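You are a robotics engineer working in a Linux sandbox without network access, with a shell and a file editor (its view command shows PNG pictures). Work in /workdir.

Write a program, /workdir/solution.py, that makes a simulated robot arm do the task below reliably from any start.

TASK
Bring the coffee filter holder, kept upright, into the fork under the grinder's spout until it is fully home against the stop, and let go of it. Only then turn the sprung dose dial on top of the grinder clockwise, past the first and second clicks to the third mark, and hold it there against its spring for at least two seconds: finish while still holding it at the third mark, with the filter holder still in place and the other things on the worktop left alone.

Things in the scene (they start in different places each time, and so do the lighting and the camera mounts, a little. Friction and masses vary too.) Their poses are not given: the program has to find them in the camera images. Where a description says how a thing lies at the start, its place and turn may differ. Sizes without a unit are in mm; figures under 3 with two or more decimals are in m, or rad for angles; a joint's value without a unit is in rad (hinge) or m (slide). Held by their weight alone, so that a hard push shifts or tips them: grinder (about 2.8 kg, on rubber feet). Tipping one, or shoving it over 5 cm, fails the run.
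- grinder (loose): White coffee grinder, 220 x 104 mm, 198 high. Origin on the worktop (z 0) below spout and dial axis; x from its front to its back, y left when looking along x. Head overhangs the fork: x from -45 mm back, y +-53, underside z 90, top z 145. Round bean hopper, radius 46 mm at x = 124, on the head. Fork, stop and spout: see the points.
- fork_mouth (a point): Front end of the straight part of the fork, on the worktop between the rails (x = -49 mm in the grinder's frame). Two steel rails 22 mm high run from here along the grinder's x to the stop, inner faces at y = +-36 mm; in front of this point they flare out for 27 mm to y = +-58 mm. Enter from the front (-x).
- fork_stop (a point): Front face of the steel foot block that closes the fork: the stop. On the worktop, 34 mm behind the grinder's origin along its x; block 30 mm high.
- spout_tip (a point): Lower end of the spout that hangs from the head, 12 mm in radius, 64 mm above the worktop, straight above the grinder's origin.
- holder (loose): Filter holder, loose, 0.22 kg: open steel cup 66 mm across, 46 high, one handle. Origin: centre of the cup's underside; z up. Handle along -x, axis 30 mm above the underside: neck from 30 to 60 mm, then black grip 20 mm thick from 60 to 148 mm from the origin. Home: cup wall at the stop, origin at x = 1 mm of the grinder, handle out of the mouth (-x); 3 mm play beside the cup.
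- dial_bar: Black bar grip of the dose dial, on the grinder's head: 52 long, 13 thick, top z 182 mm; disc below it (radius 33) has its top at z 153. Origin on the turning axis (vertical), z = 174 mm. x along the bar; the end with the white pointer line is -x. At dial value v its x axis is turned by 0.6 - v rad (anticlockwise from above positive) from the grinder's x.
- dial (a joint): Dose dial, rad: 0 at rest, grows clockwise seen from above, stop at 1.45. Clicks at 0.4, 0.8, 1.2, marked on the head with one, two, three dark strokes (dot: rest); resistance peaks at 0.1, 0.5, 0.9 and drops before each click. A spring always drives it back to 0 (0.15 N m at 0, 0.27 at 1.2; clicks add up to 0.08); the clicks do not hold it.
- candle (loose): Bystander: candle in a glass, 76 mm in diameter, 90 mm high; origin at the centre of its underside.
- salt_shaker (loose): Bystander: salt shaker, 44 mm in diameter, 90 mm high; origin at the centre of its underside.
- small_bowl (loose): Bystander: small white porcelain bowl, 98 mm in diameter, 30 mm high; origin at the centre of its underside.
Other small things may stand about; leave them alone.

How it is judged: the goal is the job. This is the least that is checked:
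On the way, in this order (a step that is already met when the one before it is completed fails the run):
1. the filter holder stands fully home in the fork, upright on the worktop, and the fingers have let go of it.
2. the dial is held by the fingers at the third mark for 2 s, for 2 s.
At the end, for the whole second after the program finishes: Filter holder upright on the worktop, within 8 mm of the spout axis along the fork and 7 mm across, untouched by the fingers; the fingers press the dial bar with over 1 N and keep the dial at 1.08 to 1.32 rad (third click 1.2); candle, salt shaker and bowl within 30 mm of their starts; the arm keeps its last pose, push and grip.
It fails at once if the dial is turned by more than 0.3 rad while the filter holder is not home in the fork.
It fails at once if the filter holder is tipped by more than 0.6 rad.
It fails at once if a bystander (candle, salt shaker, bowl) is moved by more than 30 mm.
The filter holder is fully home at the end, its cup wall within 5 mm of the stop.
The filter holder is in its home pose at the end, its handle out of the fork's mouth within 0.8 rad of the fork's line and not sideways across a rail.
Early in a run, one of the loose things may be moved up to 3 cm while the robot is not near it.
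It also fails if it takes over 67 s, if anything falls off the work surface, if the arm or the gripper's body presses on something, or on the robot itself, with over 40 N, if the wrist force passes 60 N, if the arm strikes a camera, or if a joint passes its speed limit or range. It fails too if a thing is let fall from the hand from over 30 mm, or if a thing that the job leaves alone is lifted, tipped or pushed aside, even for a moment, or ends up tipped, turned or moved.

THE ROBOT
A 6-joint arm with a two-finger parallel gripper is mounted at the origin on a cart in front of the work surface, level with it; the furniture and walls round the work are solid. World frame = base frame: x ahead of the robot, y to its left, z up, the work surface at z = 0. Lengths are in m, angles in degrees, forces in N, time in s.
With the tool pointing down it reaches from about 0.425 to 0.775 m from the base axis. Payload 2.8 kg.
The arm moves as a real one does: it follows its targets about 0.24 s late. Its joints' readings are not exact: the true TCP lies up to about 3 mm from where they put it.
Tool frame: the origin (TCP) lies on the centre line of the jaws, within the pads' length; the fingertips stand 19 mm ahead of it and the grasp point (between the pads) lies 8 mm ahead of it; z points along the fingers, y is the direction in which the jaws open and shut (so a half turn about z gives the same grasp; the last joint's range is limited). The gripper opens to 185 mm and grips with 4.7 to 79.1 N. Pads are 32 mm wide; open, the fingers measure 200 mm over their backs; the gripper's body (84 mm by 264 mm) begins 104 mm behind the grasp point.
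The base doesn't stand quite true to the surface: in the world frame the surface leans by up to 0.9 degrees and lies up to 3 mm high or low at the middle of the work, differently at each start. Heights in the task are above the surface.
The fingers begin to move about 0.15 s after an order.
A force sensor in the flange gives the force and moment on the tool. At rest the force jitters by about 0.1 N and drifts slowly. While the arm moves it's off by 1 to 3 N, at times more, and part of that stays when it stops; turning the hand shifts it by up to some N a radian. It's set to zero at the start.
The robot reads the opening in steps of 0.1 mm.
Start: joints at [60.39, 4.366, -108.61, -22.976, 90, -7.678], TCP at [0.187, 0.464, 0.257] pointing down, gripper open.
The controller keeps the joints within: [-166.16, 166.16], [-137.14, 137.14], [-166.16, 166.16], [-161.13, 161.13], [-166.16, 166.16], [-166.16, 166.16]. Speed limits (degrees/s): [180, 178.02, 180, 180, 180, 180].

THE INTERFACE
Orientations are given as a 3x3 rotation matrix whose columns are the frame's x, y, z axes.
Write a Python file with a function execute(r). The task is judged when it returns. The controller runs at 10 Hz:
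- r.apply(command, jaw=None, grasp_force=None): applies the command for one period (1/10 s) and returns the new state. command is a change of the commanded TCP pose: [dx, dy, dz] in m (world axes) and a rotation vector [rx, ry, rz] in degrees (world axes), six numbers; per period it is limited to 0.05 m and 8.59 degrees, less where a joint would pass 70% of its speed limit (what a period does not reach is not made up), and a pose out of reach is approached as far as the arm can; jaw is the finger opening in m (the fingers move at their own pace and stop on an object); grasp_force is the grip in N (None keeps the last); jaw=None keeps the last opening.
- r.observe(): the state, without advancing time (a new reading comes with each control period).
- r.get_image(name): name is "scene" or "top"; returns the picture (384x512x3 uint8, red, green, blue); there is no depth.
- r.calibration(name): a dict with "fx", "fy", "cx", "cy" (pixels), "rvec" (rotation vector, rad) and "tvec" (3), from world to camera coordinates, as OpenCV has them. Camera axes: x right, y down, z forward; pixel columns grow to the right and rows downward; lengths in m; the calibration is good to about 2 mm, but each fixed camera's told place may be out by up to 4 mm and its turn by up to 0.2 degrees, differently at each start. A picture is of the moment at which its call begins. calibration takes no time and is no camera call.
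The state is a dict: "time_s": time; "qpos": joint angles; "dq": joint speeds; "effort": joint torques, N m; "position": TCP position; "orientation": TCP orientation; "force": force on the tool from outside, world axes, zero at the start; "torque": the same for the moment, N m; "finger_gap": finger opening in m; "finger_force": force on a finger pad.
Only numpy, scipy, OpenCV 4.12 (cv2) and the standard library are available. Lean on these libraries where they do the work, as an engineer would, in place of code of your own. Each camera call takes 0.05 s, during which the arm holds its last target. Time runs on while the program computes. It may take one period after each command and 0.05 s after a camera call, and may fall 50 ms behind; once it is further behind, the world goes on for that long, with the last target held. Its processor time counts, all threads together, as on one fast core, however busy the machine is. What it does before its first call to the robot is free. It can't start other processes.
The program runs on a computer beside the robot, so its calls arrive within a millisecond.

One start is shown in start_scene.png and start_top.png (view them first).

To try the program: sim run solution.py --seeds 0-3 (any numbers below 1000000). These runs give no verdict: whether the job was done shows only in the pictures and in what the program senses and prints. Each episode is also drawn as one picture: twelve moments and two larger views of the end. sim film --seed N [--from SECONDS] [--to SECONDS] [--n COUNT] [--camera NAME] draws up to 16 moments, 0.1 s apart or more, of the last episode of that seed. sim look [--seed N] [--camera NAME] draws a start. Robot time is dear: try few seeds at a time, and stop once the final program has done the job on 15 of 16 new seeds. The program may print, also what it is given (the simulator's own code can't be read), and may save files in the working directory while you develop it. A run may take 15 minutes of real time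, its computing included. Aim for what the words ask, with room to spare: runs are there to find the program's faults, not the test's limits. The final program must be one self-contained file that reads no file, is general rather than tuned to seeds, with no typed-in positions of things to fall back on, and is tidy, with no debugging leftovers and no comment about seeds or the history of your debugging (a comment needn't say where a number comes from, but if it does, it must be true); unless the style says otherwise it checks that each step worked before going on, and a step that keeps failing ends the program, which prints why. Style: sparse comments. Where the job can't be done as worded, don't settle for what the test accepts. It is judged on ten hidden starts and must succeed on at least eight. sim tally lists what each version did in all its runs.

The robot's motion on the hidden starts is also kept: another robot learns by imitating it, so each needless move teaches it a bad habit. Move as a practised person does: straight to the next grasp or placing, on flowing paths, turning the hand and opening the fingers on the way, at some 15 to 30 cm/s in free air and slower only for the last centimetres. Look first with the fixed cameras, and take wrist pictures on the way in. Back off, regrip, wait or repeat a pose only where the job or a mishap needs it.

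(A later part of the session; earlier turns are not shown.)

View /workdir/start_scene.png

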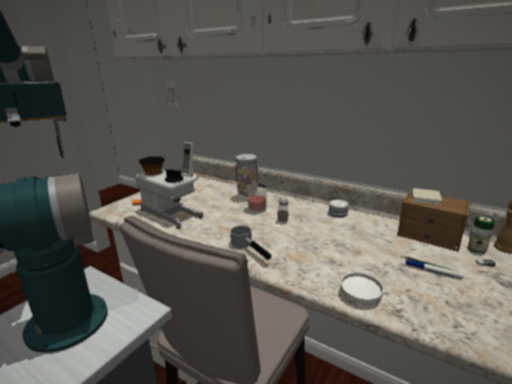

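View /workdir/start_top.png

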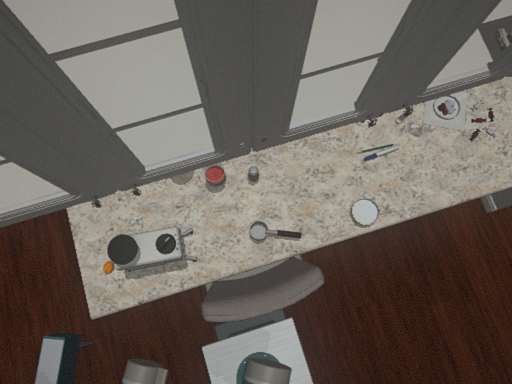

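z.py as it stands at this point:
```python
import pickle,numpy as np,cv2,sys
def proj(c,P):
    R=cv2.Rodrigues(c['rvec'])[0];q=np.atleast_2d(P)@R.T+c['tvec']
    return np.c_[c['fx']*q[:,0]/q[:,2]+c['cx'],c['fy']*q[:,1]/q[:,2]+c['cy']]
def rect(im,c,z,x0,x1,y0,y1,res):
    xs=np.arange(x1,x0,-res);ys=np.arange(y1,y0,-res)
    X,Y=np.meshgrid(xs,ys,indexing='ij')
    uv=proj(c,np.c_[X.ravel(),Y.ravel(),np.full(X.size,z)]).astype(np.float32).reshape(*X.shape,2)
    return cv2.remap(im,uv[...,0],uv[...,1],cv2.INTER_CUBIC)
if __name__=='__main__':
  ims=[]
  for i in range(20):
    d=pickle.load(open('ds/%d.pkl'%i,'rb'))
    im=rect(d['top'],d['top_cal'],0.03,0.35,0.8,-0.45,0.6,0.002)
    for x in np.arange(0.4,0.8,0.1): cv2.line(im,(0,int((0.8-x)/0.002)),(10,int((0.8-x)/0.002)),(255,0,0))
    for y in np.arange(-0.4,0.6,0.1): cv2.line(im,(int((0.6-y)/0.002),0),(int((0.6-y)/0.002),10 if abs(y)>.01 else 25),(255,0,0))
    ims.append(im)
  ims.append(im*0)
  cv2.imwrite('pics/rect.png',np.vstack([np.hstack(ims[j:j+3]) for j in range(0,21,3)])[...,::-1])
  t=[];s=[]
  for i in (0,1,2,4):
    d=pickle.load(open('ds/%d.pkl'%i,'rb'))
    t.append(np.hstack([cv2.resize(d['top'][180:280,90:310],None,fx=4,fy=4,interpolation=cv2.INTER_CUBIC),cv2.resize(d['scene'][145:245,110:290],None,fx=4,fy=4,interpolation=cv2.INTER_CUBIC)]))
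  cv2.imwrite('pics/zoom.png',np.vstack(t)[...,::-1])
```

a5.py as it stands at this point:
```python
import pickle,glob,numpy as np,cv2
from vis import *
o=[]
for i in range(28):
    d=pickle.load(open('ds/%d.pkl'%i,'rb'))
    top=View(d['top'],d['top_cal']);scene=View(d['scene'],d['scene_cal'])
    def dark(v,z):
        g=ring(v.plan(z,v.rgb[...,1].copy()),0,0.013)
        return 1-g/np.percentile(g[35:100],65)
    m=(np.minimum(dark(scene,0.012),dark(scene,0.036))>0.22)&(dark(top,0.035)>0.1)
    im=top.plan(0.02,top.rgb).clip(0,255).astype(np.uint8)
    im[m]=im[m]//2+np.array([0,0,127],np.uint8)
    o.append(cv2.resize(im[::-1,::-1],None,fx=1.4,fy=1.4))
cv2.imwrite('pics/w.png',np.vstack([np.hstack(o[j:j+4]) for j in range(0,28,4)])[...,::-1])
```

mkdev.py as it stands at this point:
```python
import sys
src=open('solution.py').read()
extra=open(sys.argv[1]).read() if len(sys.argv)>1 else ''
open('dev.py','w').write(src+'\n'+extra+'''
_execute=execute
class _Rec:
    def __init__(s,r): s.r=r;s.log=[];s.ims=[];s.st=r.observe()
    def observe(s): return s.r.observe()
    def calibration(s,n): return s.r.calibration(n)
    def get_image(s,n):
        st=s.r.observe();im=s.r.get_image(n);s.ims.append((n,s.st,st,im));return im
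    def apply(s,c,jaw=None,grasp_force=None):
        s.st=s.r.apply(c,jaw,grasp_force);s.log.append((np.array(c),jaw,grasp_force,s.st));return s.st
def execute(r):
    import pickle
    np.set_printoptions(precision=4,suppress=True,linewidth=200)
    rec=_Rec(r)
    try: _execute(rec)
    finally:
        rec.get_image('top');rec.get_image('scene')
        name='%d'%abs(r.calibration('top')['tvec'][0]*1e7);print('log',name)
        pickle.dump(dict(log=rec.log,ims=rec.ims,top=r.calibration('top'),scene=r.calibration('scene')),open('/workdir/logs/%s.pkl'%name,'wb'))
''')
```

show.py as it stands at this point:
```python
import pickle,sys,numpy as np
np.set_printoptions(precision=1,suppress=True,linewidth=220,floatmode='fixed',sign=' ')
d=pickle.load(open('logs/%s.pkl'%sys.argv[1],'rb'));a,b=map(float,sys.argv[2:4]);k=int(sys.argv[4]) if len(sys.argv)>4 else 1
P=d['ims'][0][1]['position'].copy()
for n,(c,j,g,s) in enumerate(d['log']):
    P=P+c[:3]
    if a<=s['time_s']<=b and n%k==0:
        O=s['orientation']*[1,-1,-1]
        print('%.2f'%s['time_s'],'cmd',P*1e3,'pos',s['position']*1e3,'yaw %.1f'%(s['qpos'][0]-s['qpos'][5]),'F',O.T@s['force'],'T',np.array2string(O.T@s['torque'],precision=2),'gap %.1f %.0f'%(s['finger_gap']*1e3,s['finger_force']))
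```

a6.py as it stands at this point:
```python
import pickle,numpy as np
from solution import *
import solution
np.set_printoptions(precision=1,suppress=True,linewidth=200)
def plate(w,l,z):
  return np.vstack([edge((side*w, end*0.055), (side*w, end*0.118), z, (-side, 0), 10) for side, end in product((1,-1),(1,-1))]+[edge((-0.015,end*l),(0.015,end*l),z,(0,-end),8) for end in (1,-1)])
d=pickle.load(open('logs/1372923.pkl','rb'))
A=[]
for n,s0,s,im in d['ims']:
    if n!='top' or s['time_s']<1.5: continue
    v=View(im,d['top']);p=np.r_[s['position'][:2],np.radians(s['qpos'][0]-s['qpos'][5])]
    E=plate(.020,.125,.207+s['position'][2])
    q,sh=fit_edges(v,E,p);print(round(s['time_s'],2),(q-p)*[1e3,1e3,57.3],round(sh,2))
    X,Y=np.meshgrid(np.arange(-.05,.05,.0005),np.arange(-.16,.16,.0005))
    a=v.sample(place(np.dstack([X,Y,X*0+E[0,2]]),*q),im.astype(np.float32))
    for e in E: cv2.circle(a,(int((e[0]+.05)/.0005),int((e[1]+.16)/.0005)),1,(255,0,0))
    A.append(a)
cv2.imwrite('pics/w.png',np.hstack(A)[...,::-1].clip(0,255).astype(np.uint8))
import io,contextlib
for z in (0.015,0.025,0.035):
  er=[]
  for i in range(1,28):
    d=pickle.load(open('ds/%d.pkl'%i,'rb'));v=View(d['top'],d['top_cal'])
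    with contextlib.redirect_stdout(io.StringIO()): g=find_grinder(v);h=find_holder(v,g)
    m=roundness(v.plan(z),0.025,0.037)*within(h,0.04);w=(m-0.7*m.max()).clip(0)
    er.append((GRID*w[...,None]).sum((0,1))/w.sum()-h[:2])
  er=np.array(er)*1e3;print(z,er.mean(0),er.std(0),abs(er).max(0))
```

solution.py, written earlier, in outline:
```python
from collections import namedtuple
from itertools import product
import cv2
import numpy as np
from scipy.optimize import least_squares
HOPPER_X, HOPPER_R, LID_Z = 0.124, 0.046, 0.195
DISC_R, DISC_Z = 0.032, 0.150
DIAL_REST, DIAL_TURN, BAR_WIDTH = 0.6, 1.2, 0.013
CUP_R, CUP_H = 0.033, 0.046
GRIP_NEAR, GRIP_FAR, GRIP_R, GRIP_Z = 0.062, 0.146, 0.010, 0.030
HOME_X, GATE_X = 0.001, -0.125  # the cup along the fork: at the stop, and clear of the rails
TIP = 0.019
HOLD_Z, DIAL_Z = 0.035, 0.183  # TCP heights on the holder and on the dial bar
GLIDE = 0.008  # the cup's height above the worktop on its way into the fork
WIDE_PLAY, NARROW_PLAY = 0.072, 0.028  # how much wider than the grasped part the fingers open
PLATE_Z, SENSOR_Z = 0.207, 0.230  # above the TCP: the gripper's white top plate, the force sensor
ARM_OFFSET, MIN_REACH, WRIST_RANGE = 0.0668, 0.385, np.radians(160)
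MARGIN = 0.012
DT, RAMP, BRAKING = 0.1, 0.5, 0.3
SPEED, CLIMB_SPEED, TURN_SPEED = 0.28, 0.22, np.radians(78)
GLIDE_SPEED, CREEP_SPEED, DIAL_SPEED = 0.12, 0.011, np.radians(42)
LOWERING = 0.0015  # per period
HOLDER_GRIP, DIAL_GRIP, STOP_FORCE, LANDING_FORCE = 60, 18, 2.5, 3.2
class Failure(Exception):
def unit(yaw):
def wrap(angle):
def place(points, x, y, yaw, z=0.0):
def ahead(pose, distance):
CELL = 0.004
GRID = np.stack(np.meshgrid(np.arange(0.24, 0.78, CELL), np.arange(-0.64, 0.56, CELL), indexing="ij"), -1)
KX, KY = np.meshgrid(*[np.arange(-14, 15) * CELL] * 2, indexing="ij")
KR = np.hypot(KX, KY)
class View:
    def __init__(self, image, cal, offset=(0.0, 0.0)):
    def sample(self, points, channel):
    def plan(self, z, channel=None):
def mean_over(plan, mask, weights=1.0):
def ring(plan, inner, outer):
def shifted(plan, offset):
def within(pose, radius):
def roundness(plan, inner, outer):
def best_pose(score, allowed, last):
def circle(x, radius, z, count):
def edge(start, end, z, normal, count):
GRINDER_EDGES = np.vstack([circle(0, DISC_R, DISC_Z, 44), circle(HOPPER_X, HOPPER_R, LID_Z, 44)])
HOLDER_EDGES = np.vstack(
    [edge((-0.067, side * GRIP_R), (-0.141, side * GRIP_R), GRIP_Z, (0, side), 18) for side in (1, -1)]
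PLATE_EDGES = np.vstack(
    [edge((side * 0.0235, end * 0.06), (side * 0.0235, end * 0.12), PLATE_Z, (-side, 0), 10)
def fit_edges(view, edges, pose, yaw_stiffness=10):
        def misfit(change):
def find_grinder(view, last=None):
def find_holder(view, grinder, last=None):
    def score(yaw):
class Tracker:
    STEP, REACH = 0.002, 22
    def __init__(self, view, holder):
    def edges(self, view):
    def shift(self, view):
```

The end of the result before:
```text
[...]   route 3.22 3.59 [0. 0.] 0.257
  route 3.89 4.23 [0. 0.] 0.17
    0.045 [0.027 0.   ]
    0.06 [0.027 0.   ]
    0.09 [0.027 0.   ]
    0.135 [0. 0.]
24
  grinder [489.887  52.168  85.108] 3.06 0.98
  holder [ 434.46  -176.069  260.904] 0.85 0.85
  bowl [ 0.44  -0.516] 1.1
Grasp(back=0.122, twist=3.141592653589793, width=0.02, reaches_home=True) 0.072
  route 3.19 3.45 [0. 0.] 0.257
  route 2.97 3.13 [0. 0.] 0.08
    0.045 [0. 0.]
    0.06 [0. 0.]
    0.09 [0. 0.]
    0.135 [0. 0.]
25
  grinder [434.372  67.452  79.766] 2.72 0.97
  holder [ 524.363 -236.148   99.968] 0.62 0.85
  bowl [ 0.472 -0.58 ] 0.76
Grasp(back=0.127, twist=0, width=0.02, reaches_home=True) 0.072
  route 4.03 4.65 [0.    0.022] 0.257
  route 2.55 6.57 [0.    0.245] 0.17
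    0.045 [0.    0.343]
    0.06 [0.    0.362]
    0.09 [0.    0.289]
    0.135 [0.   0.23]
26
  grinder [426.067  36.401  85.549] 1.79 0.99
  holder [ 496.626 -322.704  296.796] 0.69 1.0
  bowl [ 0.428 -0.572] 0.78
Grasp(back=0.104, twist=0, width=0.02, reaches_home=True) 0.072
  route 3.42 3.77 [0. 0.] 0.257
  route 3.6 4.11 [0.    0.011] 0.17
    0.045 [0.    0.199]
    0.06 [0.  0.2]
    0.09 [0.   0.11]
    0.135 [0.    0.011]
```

```bash
cd /workdir; cat > a5.py <<'E'
import pickle,glob,numpy as np,cv2,io,contextlib
from solution import *
from z import rect
o=[]
for i in range(28):
    d=pickle.load(open('ds/%d.pkl'%i,'rb'))
    top=View(d['top'],d['top_cal']);scene=View(d['scene'],d['scene_cal'])
    with contextlib.redirect_stdout(io.StringIO()):
        g=find_grinder(top);h=find_holder(top,g);cl=find_clutter(top,scene,g,h)
    im=top.sample(np.dstack([GRID,np.full(GRID.shape[:2],.02)]),d['top'].astype(np.float32)).clip(0,255).astype(np.uint8)
    for (dm,_),c in zip(cl,([0,0,127],[0,127,0])): m=dm==0;im[m]=im[m]//2+np.array(c,np.uint8)
    o.append(cv2.resize(im[::-1,::-1],None,fx=1.4,fy=1.4))
cv2.imwrite('pics/w.png',np.vstack([np.hstack(o[j:j+4]) for j in range(0,28,4)])[...,::-1])
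E
python3 a5.py; python3 mkdev.py; sim run dev.py --seeds 0,2,4,5
```

View /workdir/pics/w.png

```text
seed 0: ran (33.97 s, 0.42 s of it while the program computed)
  peaks (forces smoothed over 0.04 s; joint_speed as a share of its limit): {'wrist_N': 29.05, 'joint_speed': 0.42}
  printed:
      grinder [471.8859   9.1261  77.3392] 2.78 0.99
      holder [ 466.8177 -159.5023  267.4143] 0.81 1.0
      bowl [ 0.488 -0.564] 0.84
    Grasp(back=0, twist=np.float64(3.141592653589793), width=0.066, reaches_home=False) 0.072
      route 3.18 3.48 [0. 0.] 0.257
      plate [1.6915 0.6164] 0.65 1.91
      grinder [470.3263   8.5945  77.4455] 3.05 0.95
      track [0. 0.] 0.96 0.96
      track [-0.002  0.002] 0.89 0.87
      track [0.    0.002] 0.62 0.6
    close 3.66 [ 0.4663 -0.1584  0.0499  1.5231] 0.138012
      plate [2.4332 1.4913] 0.75 3.91
      grinder [469.4988   7.7111  77.3877] 2.91 1.0
    closed 4.36 [ 0.4657 -0.1598  0.0363  1.5254] 0.065826
      route 3.16 3.32 [0. 0.] 0.08
      plate [1.1218 2.1316] 0.75 8.56
      grinder [470.8915   7.0181  77.4015] 2.93 0.99
    Grasp(back=0.127, twist=3.141592653589793, width=0.02, reaches_home=True) 0.028
      route 1.37 7.12 [0.0186 0.    ] 0.09
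    close 10.21 [ 0.3991 -0.3079  0.0461 -1.7956] 0.065826
      plate [3.0679 0.7697] 0.78 10.41
      grinder [468.8876   8.3998  77.4065] 2.93 0.98
    closed 10.56 [ 0.4006 -0.3114  0.037  -1.7913] 0.065826
      route 4.49 5.23 [0. 0.] 0.257
      grinder [468.8867   8.4247  77.3595] 2.84 0.99
      holder [ 400.3949 -310.7601   80.2566] 0.96 0.96
      bowl [ 0.488 -0.564] 0.84
    Grasp(back=0.104, twist=0, width=0.02, reaches_home=True) 0.072
      route 4.17 4.62 [0. 0.] 0.257
      plate [3.128  1.5651] 0.58 18.67
      grinder [468.7667   7.5541  77.3344] 2.69 0.95
      track [0. 0.] 0.87 0.87
      track [0. 0.] 0.87 0.87
      track [0. 0.] 0.72 0.72
    close 20.42 [ 0.3846 -0.4125  0.0492  1.4011] 0.092008
      plate [2.1619 1.5352] 0.8 20.67
      grinder [469.9334   7.5888  77.4125] 2.89 0.99
    closed 21.12 [ 0.3832 -0.4138  0.0362  1.4007] 0.019186
      route 1.44 1.6 [0. 0.] 0.08
      plate [2.1135 1.4182] 0.77 22.42
      grinder [469.8623   7.7165  77.3984] 2.88 1.0
    land 24.37 [ 0.4479 -0.0958  0.0377  1.3502] 0.019186
    stop 0.0023 24.47 [ 0.4486 -0.0954  0.0368  1.3502] 0.019186
      plate [1.7961 1.4513] 0.33 24.67
      grinder [469.8266   7.7792  77.3125] 2.88 0.99
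      route 1.8 2.55 [0.001 0.   ] 0.216
    dial 26.82 [0.4696 0.0027 0.1913 1.9202] 0.048018
      home [-4.6254 -2.9495  0.    ] -0.00452468509684234 [np.float64(0.77), np.float64(0.88), np.float64(0.62)]
    turn 27.27 [0.47   0.0075 0.1843 1.9483] 0.012932
    turned 29.77 [0.4691 0.0076 0.1842 0.7605] 0.012932
    end 1.190137261693133 0.25598013791046653 0.012932 [-2.8235  0.0507  6.8169]
    log 519393
seed 2: ran (19.6 s, 0.2 s of it while the program computed)
  peaks (forces smoothed over 0.04 s; joint_speed as a share of its limit): {'wrist_N': 15.24, 'joint_speed': 0.46}
  printed:
      grinder [487.4723 123.8558  79.2232] 2.45 1.0
      holder [ 485.9236 -363.1683  259.3034] 0.82 0.96
      bowl [ 0.492 -0.508] 0.91
    Grasp(back=0.127, twist=3.141592653589793, width=0.02, reaches_home=True) 0.072
      route 3.54 3.83 [0. 0.] 0.257
      plate [2.3906 2.0541] 0.57 2.3
      grinder [473.8299 155.4145  69.1556] 1.07 0.52
      track [ 0.002 -0.002] 0.82 0.81
      track [0. 0.] 0.76 0.76
      track [0.002 0.   ] 0.7 0.69
    close 4.05 [ 0.5076 -0.2391  0.0462  1.3823] 0.092008
      plate [3.3048 2.4373] 0.58 4.3
      grinder [494.0715 148.759   79.3722] 2.61 1.0
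    closed 4.75 [ 0.5076 -0.2401  0.0361  1.384 ] 0.019186
      route 3.03 5.45 [0.     0.1509] 0.08
      plate [2.3382 2.5401] 0.4 7.65
      grinder [494.0127 148.8043  79.3519] 2.61 1.0
    land 9.4 [ 0.4692  0.0196  0.0391 -1.7567] 0.019186
    stop 0.0017 9.7 [ 0.4712  0.0232  0.0382 -1.7577] 0.019186
      plate [ 2.4056 -0.0991] 0.37 9.9
      grinder [494.0941 148.8476  79.3786] 2.61 1.0
      route 2.21 4.59 [0.001  0.1099] 0.216
    dial 12.45 [ 0.4951  0.1481  0.1916 -1.1618] 0.048018
      home [1.2262 0.77   0.    ] 0.011627594185065426 [np.float64(0.96), np.float64(0.73), np.float64(0.54)]
    turn 12.9 [ 0.4945  0.1491  0.1844 -1.1564] 0.012932
    turned 15.4 [ 0.4943  0.1488  0.1844 -2.3468] 0.012932
    end 1.1950761690027147 0.26129234586289823 0.012932 [ 0.791   7.816  -2.1994]
    log 522779
seed 4: ran (18.7 s, 0.2 s of it while the program computed)
  peaks (forces smoothed over 0.04 s; joint_speed as a share of its limit): {'wrist_N': 23.27, 'joint_speed': 0.43}
  printed:
      grinder [468.8433  65.976   78.7978] 2.57 0.99
      holder [ 411.0631 -295.1417  219.5899] 0.97 0.98
      bowl [ 0.5   -0.492] 1.05
    Grasp(back=0.127, twist=3.141592653589793, width=0.02, reaches_home=True) 0.072
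      route 3.45 3.73 [0. 0.] 0.257
      plate [-4.3515  0.8112] 0.85 2.2
      grinder [473.5546  65.5979  79.2172] 2.35 0.64
      track [0. 0.] 0.99 0.99
      track [0. 0.] 0.91 0.91
      track [0. 0.] 0.93 0.93
    close 3.95 [ 0.5108 -0.2129  0.0459  0.69  ] 0.092008
      plate [-5.5465  2.2446] 0.6 4.2
      grinder [474.3717  63.6519  78.8182] 2.85 0.98
    closed 4.65 [ 0.5136 -0.2147  0.036   0.6911] 0.019186
      route 2.52 2.68 [0. 0.] 0.08
      plate [-6.9527  4.4724] 0.8 7.05
      grinder [475.8895  61.5178  78.8482] 2.81 1.0
    stop 0.0012 9.2 [ 0.4511 -0.0632  0.0342 -1.7665] 0.019186
    land 9.2 [ 0.4511 -0.0632  0.0342 -1.7665] 0.019186
      plate [-5.6475  2.8883] 0.37 9.4
      grinder [475.891   61.529   78.8893] 2.81 0.99
      route 1.83 2.58 [0.001 0.   ] 0.216
    dial 11.55 [ 0.4754  0.0545  0.1931 -1.1998] 0.048018
      home [ 0.0552 -0.4048  0.    ] 0.01285839060126115 [np.float64(1.0), np.float64(0.65), np.float64(0.48)]
    turn 12.0 [ 0.4761  0.0611  0.1844 -1.1659] 0.013038000000000001
    turned 14.5 [ 0.4717  0.0617  0.1845 -2.3539] 0.012932
    end 1.1909342391256421 0.14548970575406817 0.012932 [ 6.7565  2.5485 -6.3617]
    log 681878
seed 5: ran (18.55 s, 0.2 s of it while the program computed)
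  peaks (forces smoothed over 0.04 s; joint_speed as a share of its limit): {'wrist_N': 20.48, 'joint_speed': 0.34}
  printed:
      grinder [459.9914 244.1072  83.5268] 2.88 1.0
      holder [ 435.1883 -312.3761  299.6094] 0.86 0.98
      bowl [ 0.472 -0.54 ] 1.07
    Grasp(back=0.104, twist=0, width=0.02, reaches_home=True) 0.072
      route 3.28 3.68 [0. 0.] 0.257
      plate [-2.6959  0.1824] 0.78 2.0
      grinder [461.9905 243.9966  83.3022] 2.34 0.75
      track [0.02  0.008] 0.86 0.14
    Grasp(back=0.104, twist=0, width=0.02, reaches_home=True) 0.072
      route 1.3 1.48 [0. 0.] 0.211
      track [0. 0.] 0.86 0.86
      track [0. 0.] 0.86 0.86
      track [0.002 0.002] 0.71 0.69
    close 4.1 [ 0.4038 -0.2351  0.0433 -1.0529] 0.092008
      plate [-2.2349  2.5621] 0.83 4.35
      grinder [462.1968 241.6323  83.5333] 2.86 0.99
    closed 4.8 [ 0.4037 -0.2352  0.036  -1.0545] 0.019186
      route 2.56 2.72 [0. 0.] 0.08
      plate [-2.6648 -0.3216] 0.52 7.2
      grinder [462.6456 244.5391  83.5634] 2.91 0.99
    land 8.85 [0.4507 0.1338 0.0413 1.4588] 0.019186
    stop 0.0040 9.15 [0.4518 0.1381 0.0401 1.4575] 0.019186
      plate [-2.3482 -0.051 ] 0.45 9.35
      grinder [462.628  244.5055  83.4988] 2.9 1.0
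      route 1.79 2.72 [0.0017 0.    ] 0.216
    dial 11.4 [0.4592 0.2339 0.1943 2.0034] 0.048018
      home [ 2.7008 -2.2285  0.    ] -0.0010344597751692497 [np.float64(1.0), np.float64(0.62), np.float64(0.54)]
    turn 11.85 [0.4635 0.244  0.1852 2.0556] 0.012932
    turned 14.35 [0.4625 0.244  0.1848 0.8664] 0.012932
    end 1.1902401252173345 0.2850830621668944 0.012932 [-4.8605 -1.5136  3.8722]
    log 462391
seed 0 drawn, picture: /workdir/pics/film_36_0.png
seed 2 drawn, picture: /workdir/pics/film_36_2.png
seed 4 drawn, picture: /workdir/pics/film_36_4.png
seed 5 drawn, picture: /workdir/pics/film_36_5.png
4 run
```

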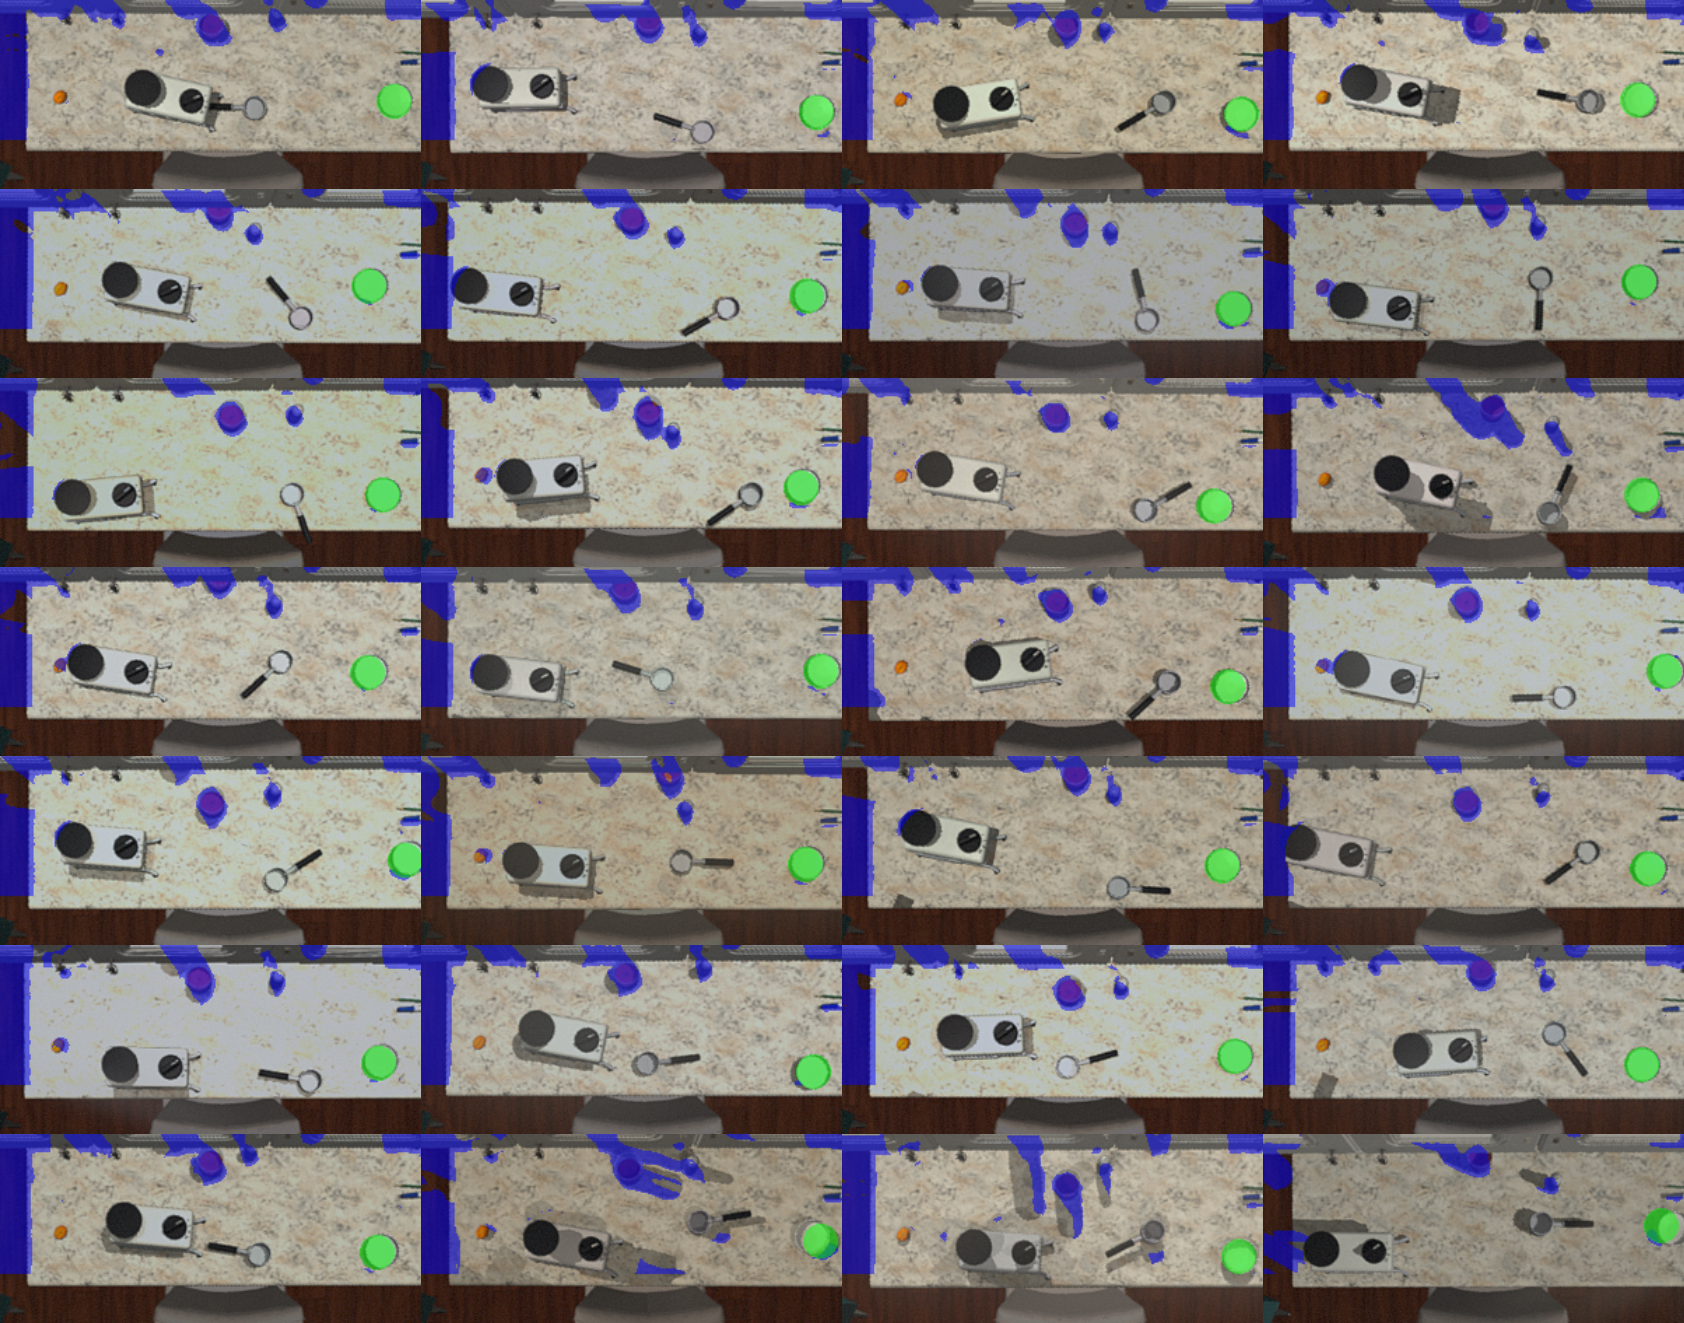

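```bash
cd /workdir; python3 show.py 519393 23.6 25; echo;  python3 show.py 681878 8.2 9.6;echo;  python3 show.py 681878 11.7 15 2; echo; python3 show.py 462391 8.2 9.6
cat > a6.py <<'E'
import pickle,numpy as np,sys,io,contextlib
from solution import *
np.set_printoptions(precision=1,suppress=True,linewidth=200)
A=[]
for name in sys.argv[1:]:
  d=pickle.load(open('logs/%s.pkl'%name,'rb'));g=None;print(name)
  for n,s0,s,im in d['ims']:
    if n!='top': continue
    v=View(im,d['top'])
    with contextlib.redirect_stdout(io.StringIO()): g2=find_grinder(v,g)
    if g2 is not None:g=g2
    if s['time_s']<1.5: continue
    p=np.r_[s['position'][:2],np.radians(s['qpos'][0]-s['qpos'][5])]
    E=PLATE_EDGES+(0,0,s['position'][2],0,0)
    q,sh=fit_edges(v,E,p,3000)
    cap=circle(0,.0315,.323+s['position'][2],40);cap[:,3:]*=-1
    print(round(s['time_s'],2),(s['position']*1e3),(q-p)*[1e3,1e3,57.3],round(sh,2))
    X,Y=np.meshgrid(np.arange(-.05,.05,.0007),np.arange(-.16,.16,.0007))
    a=v.sample(place(np.dstack([X,Y,X*0+E[0,2]]),*q),im.astype(np.float32))
    for e in E: cv2.circle(a,(int((e[0]+.05)/.0007),int((e[1]+.16)/.0007)),1,(255,0,0))
    A.append(a)
  print('truth',(g[:2]-d['log'][-1][3]['position'][:2])*1e3)
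while len(A)%12: A.append(A[0]*0)
cv2.imwrite('pics/w.png',np.vstack([np.hstack(A[j:j+12]) for j in range(0,len(A),12)])[...,::-1].clip(0,255).astype(np.uint8))
E
python3 a6.py 681878 462391 522779 1372923 1315403 519393
```

View /workdir/pics/w.png

```text
23.67 cmd [ 444.3 -106.5   43.0] pos [ 439.2 -130.4   43.4] yaw 77.4 F [-0.1  3.2 -2.2] T [ 0.07  0.15  0.02] gap 19.2 60
23.77 cmd [ 445.6 -100.9   41.5] pos [ 441.7 -119.4   43.6] yaw 77.4 F [ 0.5  2.4 -1.8] T [ 0.08  0.14  0.02] gap 19.2 60
23.87 cmd [446.1 -98.4  40.0] pos [ 444.0 -110.4   43.8] yaw 77.4 F [ 0.1  2.7 -1.9] T [ 0.09  0.14  0.02] gap 19.2 60
23.97 cmd [446.4 -97.2  38.5] pos [ 446.1 -104.4   44.4] yaw 77.4 F [-0.0  2.6 -2.6] T [ 0.10  0.14  0.02] gap 19.2 60
24.07 cmd [446.6 -96.2  37.0] pos [ 446.9 -100.7   43.1] yaw 77.4 F [ 0.0  1.8 -2.7] T [ 0.04  0.14  0.00] gap 19.2 60
24.17 cmd [446.9 -95.1  35.5] pos [446.9 -98.3  40.7] yaw 77.4 F [-0.1  1.9 -1.6] T [ 0.07  0.16  0.01] gap 19.2 60
24.27 cmd [447.1 -94.0  34.0] pos [447.0 -96.7  38.7] yaw 77.4 F [-0.6  1.9 -0.0] T [ 0.05  0.09 -0.01] gap 19.2 60
24.37 cmd [447.4 -92.9  32.5] pos [447.9 -95.8  37.7] yaw 77.4 F [-1.9  2.1  6.7] T [ 0.21 -0.06  0.05] gap 19.2 60
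24.47 cmd [447.6 -91.9  36.2] pos [448.6 -95.4  36.8] yaw 77.4 F [-8.2  5.5 12.9] T [ 0.85  1.05  0.32] gap 19.2 60
24.57 cmd [446.6 -95.0  36.2] pos [448.6 -95.4  36.5] yaw 77.3 F [-10.1   5.5  14.7] T [ 0.87  1.61  0.36] gap 19.2 60
24.67 cmd [446.6 -95.0  36.2] pos [448.6 -95.4  36.6] yaw 77.3 F [-9.8  6.0 13.4] T [ 0.93  1.55  0.37] gap 19.2 60
24.82 cmd [446.6 -95.0  36.2] pos [447.5 -94.5  35.8] yaw 77.3 F [-0.3  2.2 -0.8] T [ 0.07  0.03 -0.00] gap 30.8 0
24.92 cmd [446.6 -95.0  36.2] pos [446.8 -94.0  35.6] yaw 77.3 F [-0.3  2.3 -0.4] T [ 0.09  0.03  0.01] gap 45.0 0

8.20 cmd [446.5 -87.4  43.0] pos [ 440.9 -114.4   42.3] yaw -101.1 F [-7.7  7.0 -3.1] T [ 0.19 -0.07 -0.12] gap 19.2 60
8.30 cmd [448.5 -77.6  43.0] pos [ 443.4 -102.4   42.7] yaw -101.1 F [-8.6  6.0 -1.7] T [ 0.17 -0.06 -0.11] gap 19.2 60
8.40 cmd [449.7 -71.2  41.5] pos [445.9 -91.0  43.2] yaw -101.1 F [-8.2  5.6 -2.9] T [ 0.10 -0.07 -0.06] gap 19.2 60
8.50 cmd [450.3 -68.1  40.0] pos [448.0 -81.5  43.5] yaw -101.1 F [-7.7  4.4 -2.9] T [-0.10 -0.11  0.03] gap 19.2 60
8.60 cmd [450.6 -66.8  38.5] pos [449.8 -74.7  43.9] yaw -101.1 F [-6.8  3.6 -2.4] T [-0.51 -0.18  0.22] gap 19.3 60
8.70 cmd [450.5 -65.6  37.0] pos [450.6 -70.4  42.7] yaw -101.1 F [-7.3  3.8 -2.0] T [-0.50 -0.14  0.22] gap 19.3 60
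8.80 cmd [450.4 -64.5  35.5] pos [450.8 -67.9  40.6] yaw -101.1 F [-7.3  4.6 -1.7] T [-0.38 -0.12  0.16] gap 19.3 60
8.90 cmd [450.4 -63.4  34.0] pos [450.9 -66.3  38.7] yaw -101.2 F [-7.7  5.4 -1.3] T [-0.23 -0.10  0.08] gap 19.2 60
9.00 cmd [450.4 -62.3  32.5] pos [450.9 -64.9  37.1] yaw -101.2 F [-7.5  5.8 -2.7] T [-0.08 -0.09  0.02] gap 19.2 60
9.10 cmd [450.6 -61.2  31.0] pos [450.9 -63.7  35.5] yaw -101.2 F [-7.6  6.4 -1.4] T [ 0.07 -0.09 -0.05] gap 19.2 60
9.20 cmd [450.8 -60.1  29.5] pos [451.1 -63.2  34.2] yaw -101.2 F [-1.3  4.3  3.9] T [-0.38 -1.34  0.07] gap 19.2 60
9.30 cmd [450.0 -63.0  32.7] pos [451.4 -63.4  33.2] yaw -101.2 F [ 4.0  2.7  8.0] T [-0.88 -2.02  0.29] gap 19.3 60
9.40 cmd [450.0 -63.0  32.7] pos [451.4 -63.5  32.8] yaw -101.3 F [ 4.5  3.1  8.9] T [-0.76 -2.02  0.28] gap 19.3 60
9.55 cmd [450.0 -63.0  32.7] pos [451.3 -62.4  32.6] yaw -101.2 F [-7.2  6.8  0.9] T [ 0.19  0.15 -0.11] gap 30.8 0

11.80 cmd [ 475.9   61.5  183.0] pos [ 476.0   60.5  185.3] yaw -67.0 F [-4.9  8.5  0.4] T [ 0.25  0.14 -0.12] gap 43.9 0
12.00 cmd [ 475.9   61.5  183.0] pos [ 476.1   61.1  184.4] yaw -66.8 F [-0.7 -0.1 11.2] T [-2.10 -0.57  0.09] gap 13.0 18
12.20 cmd [ 474.7   60.8  183.7] pos [ 476.0   61.1  184.3] yaw -66.8 F [-3.6 -5.1 14.0] T [-3.32  0.01  0.09] gap 13.0 18
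12.40 cmd [ 473.2   60.1  184.4] pos [ 475.8   61.1  184.2] yaw -67.9 F [-2.1 -3.5 17.5] T [-2.87 -0.40  0.11] gap 13.0 18
12.60 cmd [ 472.4   59.3  185.0] pos [ 474.8   61.2  184.5] yaw -72.6 F [  0.1  12.2   0.1] T [ 1.18 -1.29  0.27] gap 13.0 18
12.80 cmd [ 473.1   58.8  185.0] pos [ 474.0   61.2  184.6] yaw -79.9 F [ 0.6 11.7 -3.3] T [ 1.20 -1.25  0.13] gap 12.9 18
13.00 cmd [ 473.6   58.2  185.0] pos [ 474.0   60.9  184.5] yaw -88.1 F [-4.1 11.9 -5.1] T [ 1.11 -0.63  0.08] gap 12.9 18
13.20 cmd [ 473.9   58.0  184.9] pos [ 473.9   60.9  184.5] yaw -96.4 F [-7.3  6.3 -3.3] T [-0.09 -0.03  0.32] gap 13.1 18
13.40 cmd [ 473.6   57.9  184.9] pos [ 473.8   60.9  184.4] yaw -104.8 F [-5.1 -2.6  4.6] T [-1.95 -0.45  0.21] gap 13.0 18
13.60 cmd [ 472.3   57.8  185.0] pos [ 473.8   60.9  184.4] yaw -113.2 F [-4.3 -4.2  9.8] T [-2.26 -0.93  0.18] gap 13.0 18
13.80 cmd [ 471.0   57.7  185.3] pos [ 472.8   61.2  184.4] yaw -121.5 F [-6.6 -0.6  3.9] T [-1.38 -0.41  0.30] gap 13.0 18
14.00 cmd [ 470.7   57.8  185.3] pos [ 472.0   61.5  184.5] yaw -129.0 F [-15.2   6.3  -3.6] T [ 0.61  1.33  0.16] gap 13.0 18
14.20 cmd [ 471.3   58.0  185.2] pos [ 471.7   61.6  184.5] yaw -133.4 F [-16.6   6.5  -6.2] T [ 0.84  1.81  0.16] gap 12.9 18
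14.40 cmd [ 472.1   58.3  185.0] pos [ 471.7   61.7  184.5] yaw -134.7 F [-17.2   5.5  -6.7] T [ 0.71  1.81  0.16] gap 12.9 18
14.60 cmd [ 472.5   58.4  184.9] pos [ 471.7   61.7  184.5] yaw -135.0 F [-17.2   5.4  -6.1] T [ 0.68  1.81  0.17] gap 12.9 18
14.80 cmd [ 472.5   58.4  184.9] pos [ 471.7   61.7  184.5] yaw -135.0 F [-17.4   5.6  -6.0] T [ 0.66  1.81  0.15] gap 12.9 18
15.00 cmd [ 472.5   58.4  184.9] pos [ 471.7   61.7  184.5] yaw -135.0 F [-17.2   5.5  -6.2] T [ 0.68  1.80  0.17] gap 12.9 18

8.25 cmd [ 446.8  103.8   43.0] pos [ 444.0   76.3   43.9] yaw 83.6 F [ 0.4  0.2 -1.9] T [ 0.04  0.24  0.01] gap 19.2 60
8.35 cmd [ 448.1  116.1   43.0] pos [ 445.4   88.4   43.9] yaw 83.6 F [-1.0 -0.6 -2.3] T [-0.01  0.29  0.04] gap 19.2 60
8.45 cmd [ 449.3  126.2   43.0] pos [ 446.8  100.6   43.8] yaw 83.6 F [-0.4 -0.1 -2.5] T [ 0.03  0.24  0.03] gap 19.2 60
8.55 cmd [ 450.0  132.8   41.5] pos [ 448.2  112.3   43.8] yaw 83.6 F [ 0.0 -0.3 -2.1] T [ 0.01  0.22  0.04] gap 19.2 60
8.65 cmd [ 450.4  136.1   40.0] pos [ 449.5  122.2   43.6] yaw 83.6 F [-0.3 -0.6 -1.1] T [ 0.03  0.17  0.06] gap 19.2 60
8.75 cmd [ 450.5  137.4   38.5] pos [ 450.3  129.4   42.7] yaw 83.6 F [-1.3  0.5  0.4] T [ 0.15  0.05  0.04] gap 19.2 60
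8.85 cmd [ 450.7  138.5   37.0] pos [ 450.7  133.8   41.3] yaw 83.6 F [-2.7  0.4  3.4] T [ 0.00 -0.09  0.04] gap 19.2 60
8.95 cmd [ 450.8  139.6   39.8] pos [ 450.9  136.1   39.9] yaw 83.5 F [-3.9  1.5 11.7] T [ 0.10 -0.06  0.05] gap 19.2 60
9.05 cmd [ 450.9  140.7   39.8] pos [ 451.6  137.8   39.9] yaw 83.5 F [-4.0  2.8 12.4] T [ 0.60  0.02  0.24] gap 19.2 60
9.15 cmd [ 450.8  141.8   39.8] pos [ 451.8  138.1   40.1] yaw 83.5 F [-12.0   3.8  13.5] T [ 0.93  1.98  0.41] gap 19.2 60
9.25 cmd [ 450.0  138.3   39.8] pos [ 451.9  138.0   40.0] yaw 83.4 F [-15.4   3.7  15.2] T [ 1.02  2.76  0.38] gap 19.2 60
9.35 cmd [ 450.0  138.3   39.8] pos [ 451.9  138.1   40.0] yaw 83.4 F [-15.1   3.2  15.4] T [ 0.88  2.66  0.38] gap 19.2 60
9.50 cmd [ 450.0  138.3   39.8] pos [ 451.6  139.1   39.9] yaw 83.4 F [-1.8  0.0  0.5] T [-0.03  0.11  0.04] gap 30.8 0
9.60 cmd [ 450.0  138.3   39.8] pos [ 451.6  139.2   39.9] yaw 83.4 F [-1.4 -0.1  0.9] T [ 0.02  0.08  0.02] gap 45.0 0
681878
2.2 [399.7 130.3 257.4] [-4.4  0.8 -0. ] 0.85
4.2 [ 512.6 -214.2   37.4] [-5.6  2.3  0. ] 0.6
7.05 [ 434.1 -187.    72.5] [-6.9  4.5  0. ] 0.82
9.4 [451.4 -63.5  32.8] [-5.7  2.8 -0. ] 0.38
11.55 [475.4  54.5 193.1] [-5.7  0.9 -0. ] 0.58
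17.3 [471.7  61.7 184.5] [-4.8  0.4 -0.1] 0.85
truth [-2.8  4.4]
462391
2.0 [383.2 182.6 258.7] [-2.7  0.2 -0. ] 0.78
4.35 [ 404.  -235.5   37.7] [-2.4  2.6 -0. ] 0.82
7.2 [435.   -1.8  72.5] [-2.6 -0.3  0. ] 0.5
9.35 [451.9 138.1  40. ] [-2.3 -0.1 -0. ] 0.43
11.4 [459.2 233.9 194.3] [ 0.5 -0.8 -0. ] 0.63
17.15 [462.5 244.  184.8] [-1.9 -0.5 -0. ] 0.8
truth [-2.4  0.2]
522779
2.3 [410.  104.7 257.6] [ 2.4  2.1 -0. ] 0.57
4.3 [ 508.8 -240.6   38.7] [3.3 2.4 0. ] 0.62
7.65 [ 451.1 -106.7   70.8] [ 2.4  3.5 -0. ] 0.38
9.9 [471.4  23.2  38.3] [ 2.4 -0.1  0. ] 0.37
12.45 [495.1 148.1 191.6] [ 4.   1.1 -0. ] 0.75
18.2 [494.4 148.7 184.5] [ 2.7  1.  -0. ] 0.83
truth [3.1 2.6]
1372923
2.3 [409.3 103.3 258.7] [-4.6  4.9 -0. ] 0.88
7.3 [ 512.2 -146.    69.5] [-2.1  6.4 -0. ] 0.68
10.05 [498.3 -17.4  34.8] [-4.3  8.2 -0. ] 0.55
12.3 [484.1  82.6 187.5] [-3.   5.7 -0. ] 0.8
17.65 [482.7  84.8 184.1] [-3.7  4.3 -0. ] 0.72
truth [-2.9  7.8]
1315403
1.7 [343.9 258.2 259.2] [-1.8 -1.9 -0. ] 0.92
7.7 [515.7 -60.9  77. ] [ 0.3 -1.  -0. ] 0.63
10.15 [512.9  66.3  37.1] [-0.5 -2.8 -0. ] 0.58
12.8 [509.5 194.2 186.4] [ 1.2 -1.6  0. ] 0.63
18.15 [511.2 195.2 184. ] [-1.3 -1.9 -0. ] 0.67
truth [-2.4 -3.4]
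519393
1.91 [369.2 207.9 259.3] [ 1.7  0.6 -0. ] 0.65
3.91 [ 466.1 -159.8   38.8] [2.4 1.5 0. ] 0.75
8.56 [ 428.3 -188.4   36.2] [1.1 2.1 0. ] 0.75
10.41 [ 399.9 -310.5   37.9] [3.1 0.8 0. ] 0.77
15.76 [188.5 462.2 257.8] [ 2.2  2.3 -0. ] 0.5
18.67 [432.6 -58.8 257.1] [ 3.1  1.6 -0. ] 0.6
20.67 [ 383.9 -414.    38.7] [2.2 1.5 0. ] 0.8
22.42 [ 416.2 -242.2   71.2] [2.  1.5 0. ] 0.77
24.67 [448.6 -95.4  36.6] [ 1.9  1.4 -0. ] 0.33
26.82 [469.6   2.7 191.3] [ 3.2  1.3 -0. ] 0.8
32.57 [469.1   7.6 184.2] [ 2.6  0.7 -0. ] 0.8
truth [2.7 1.6]
```

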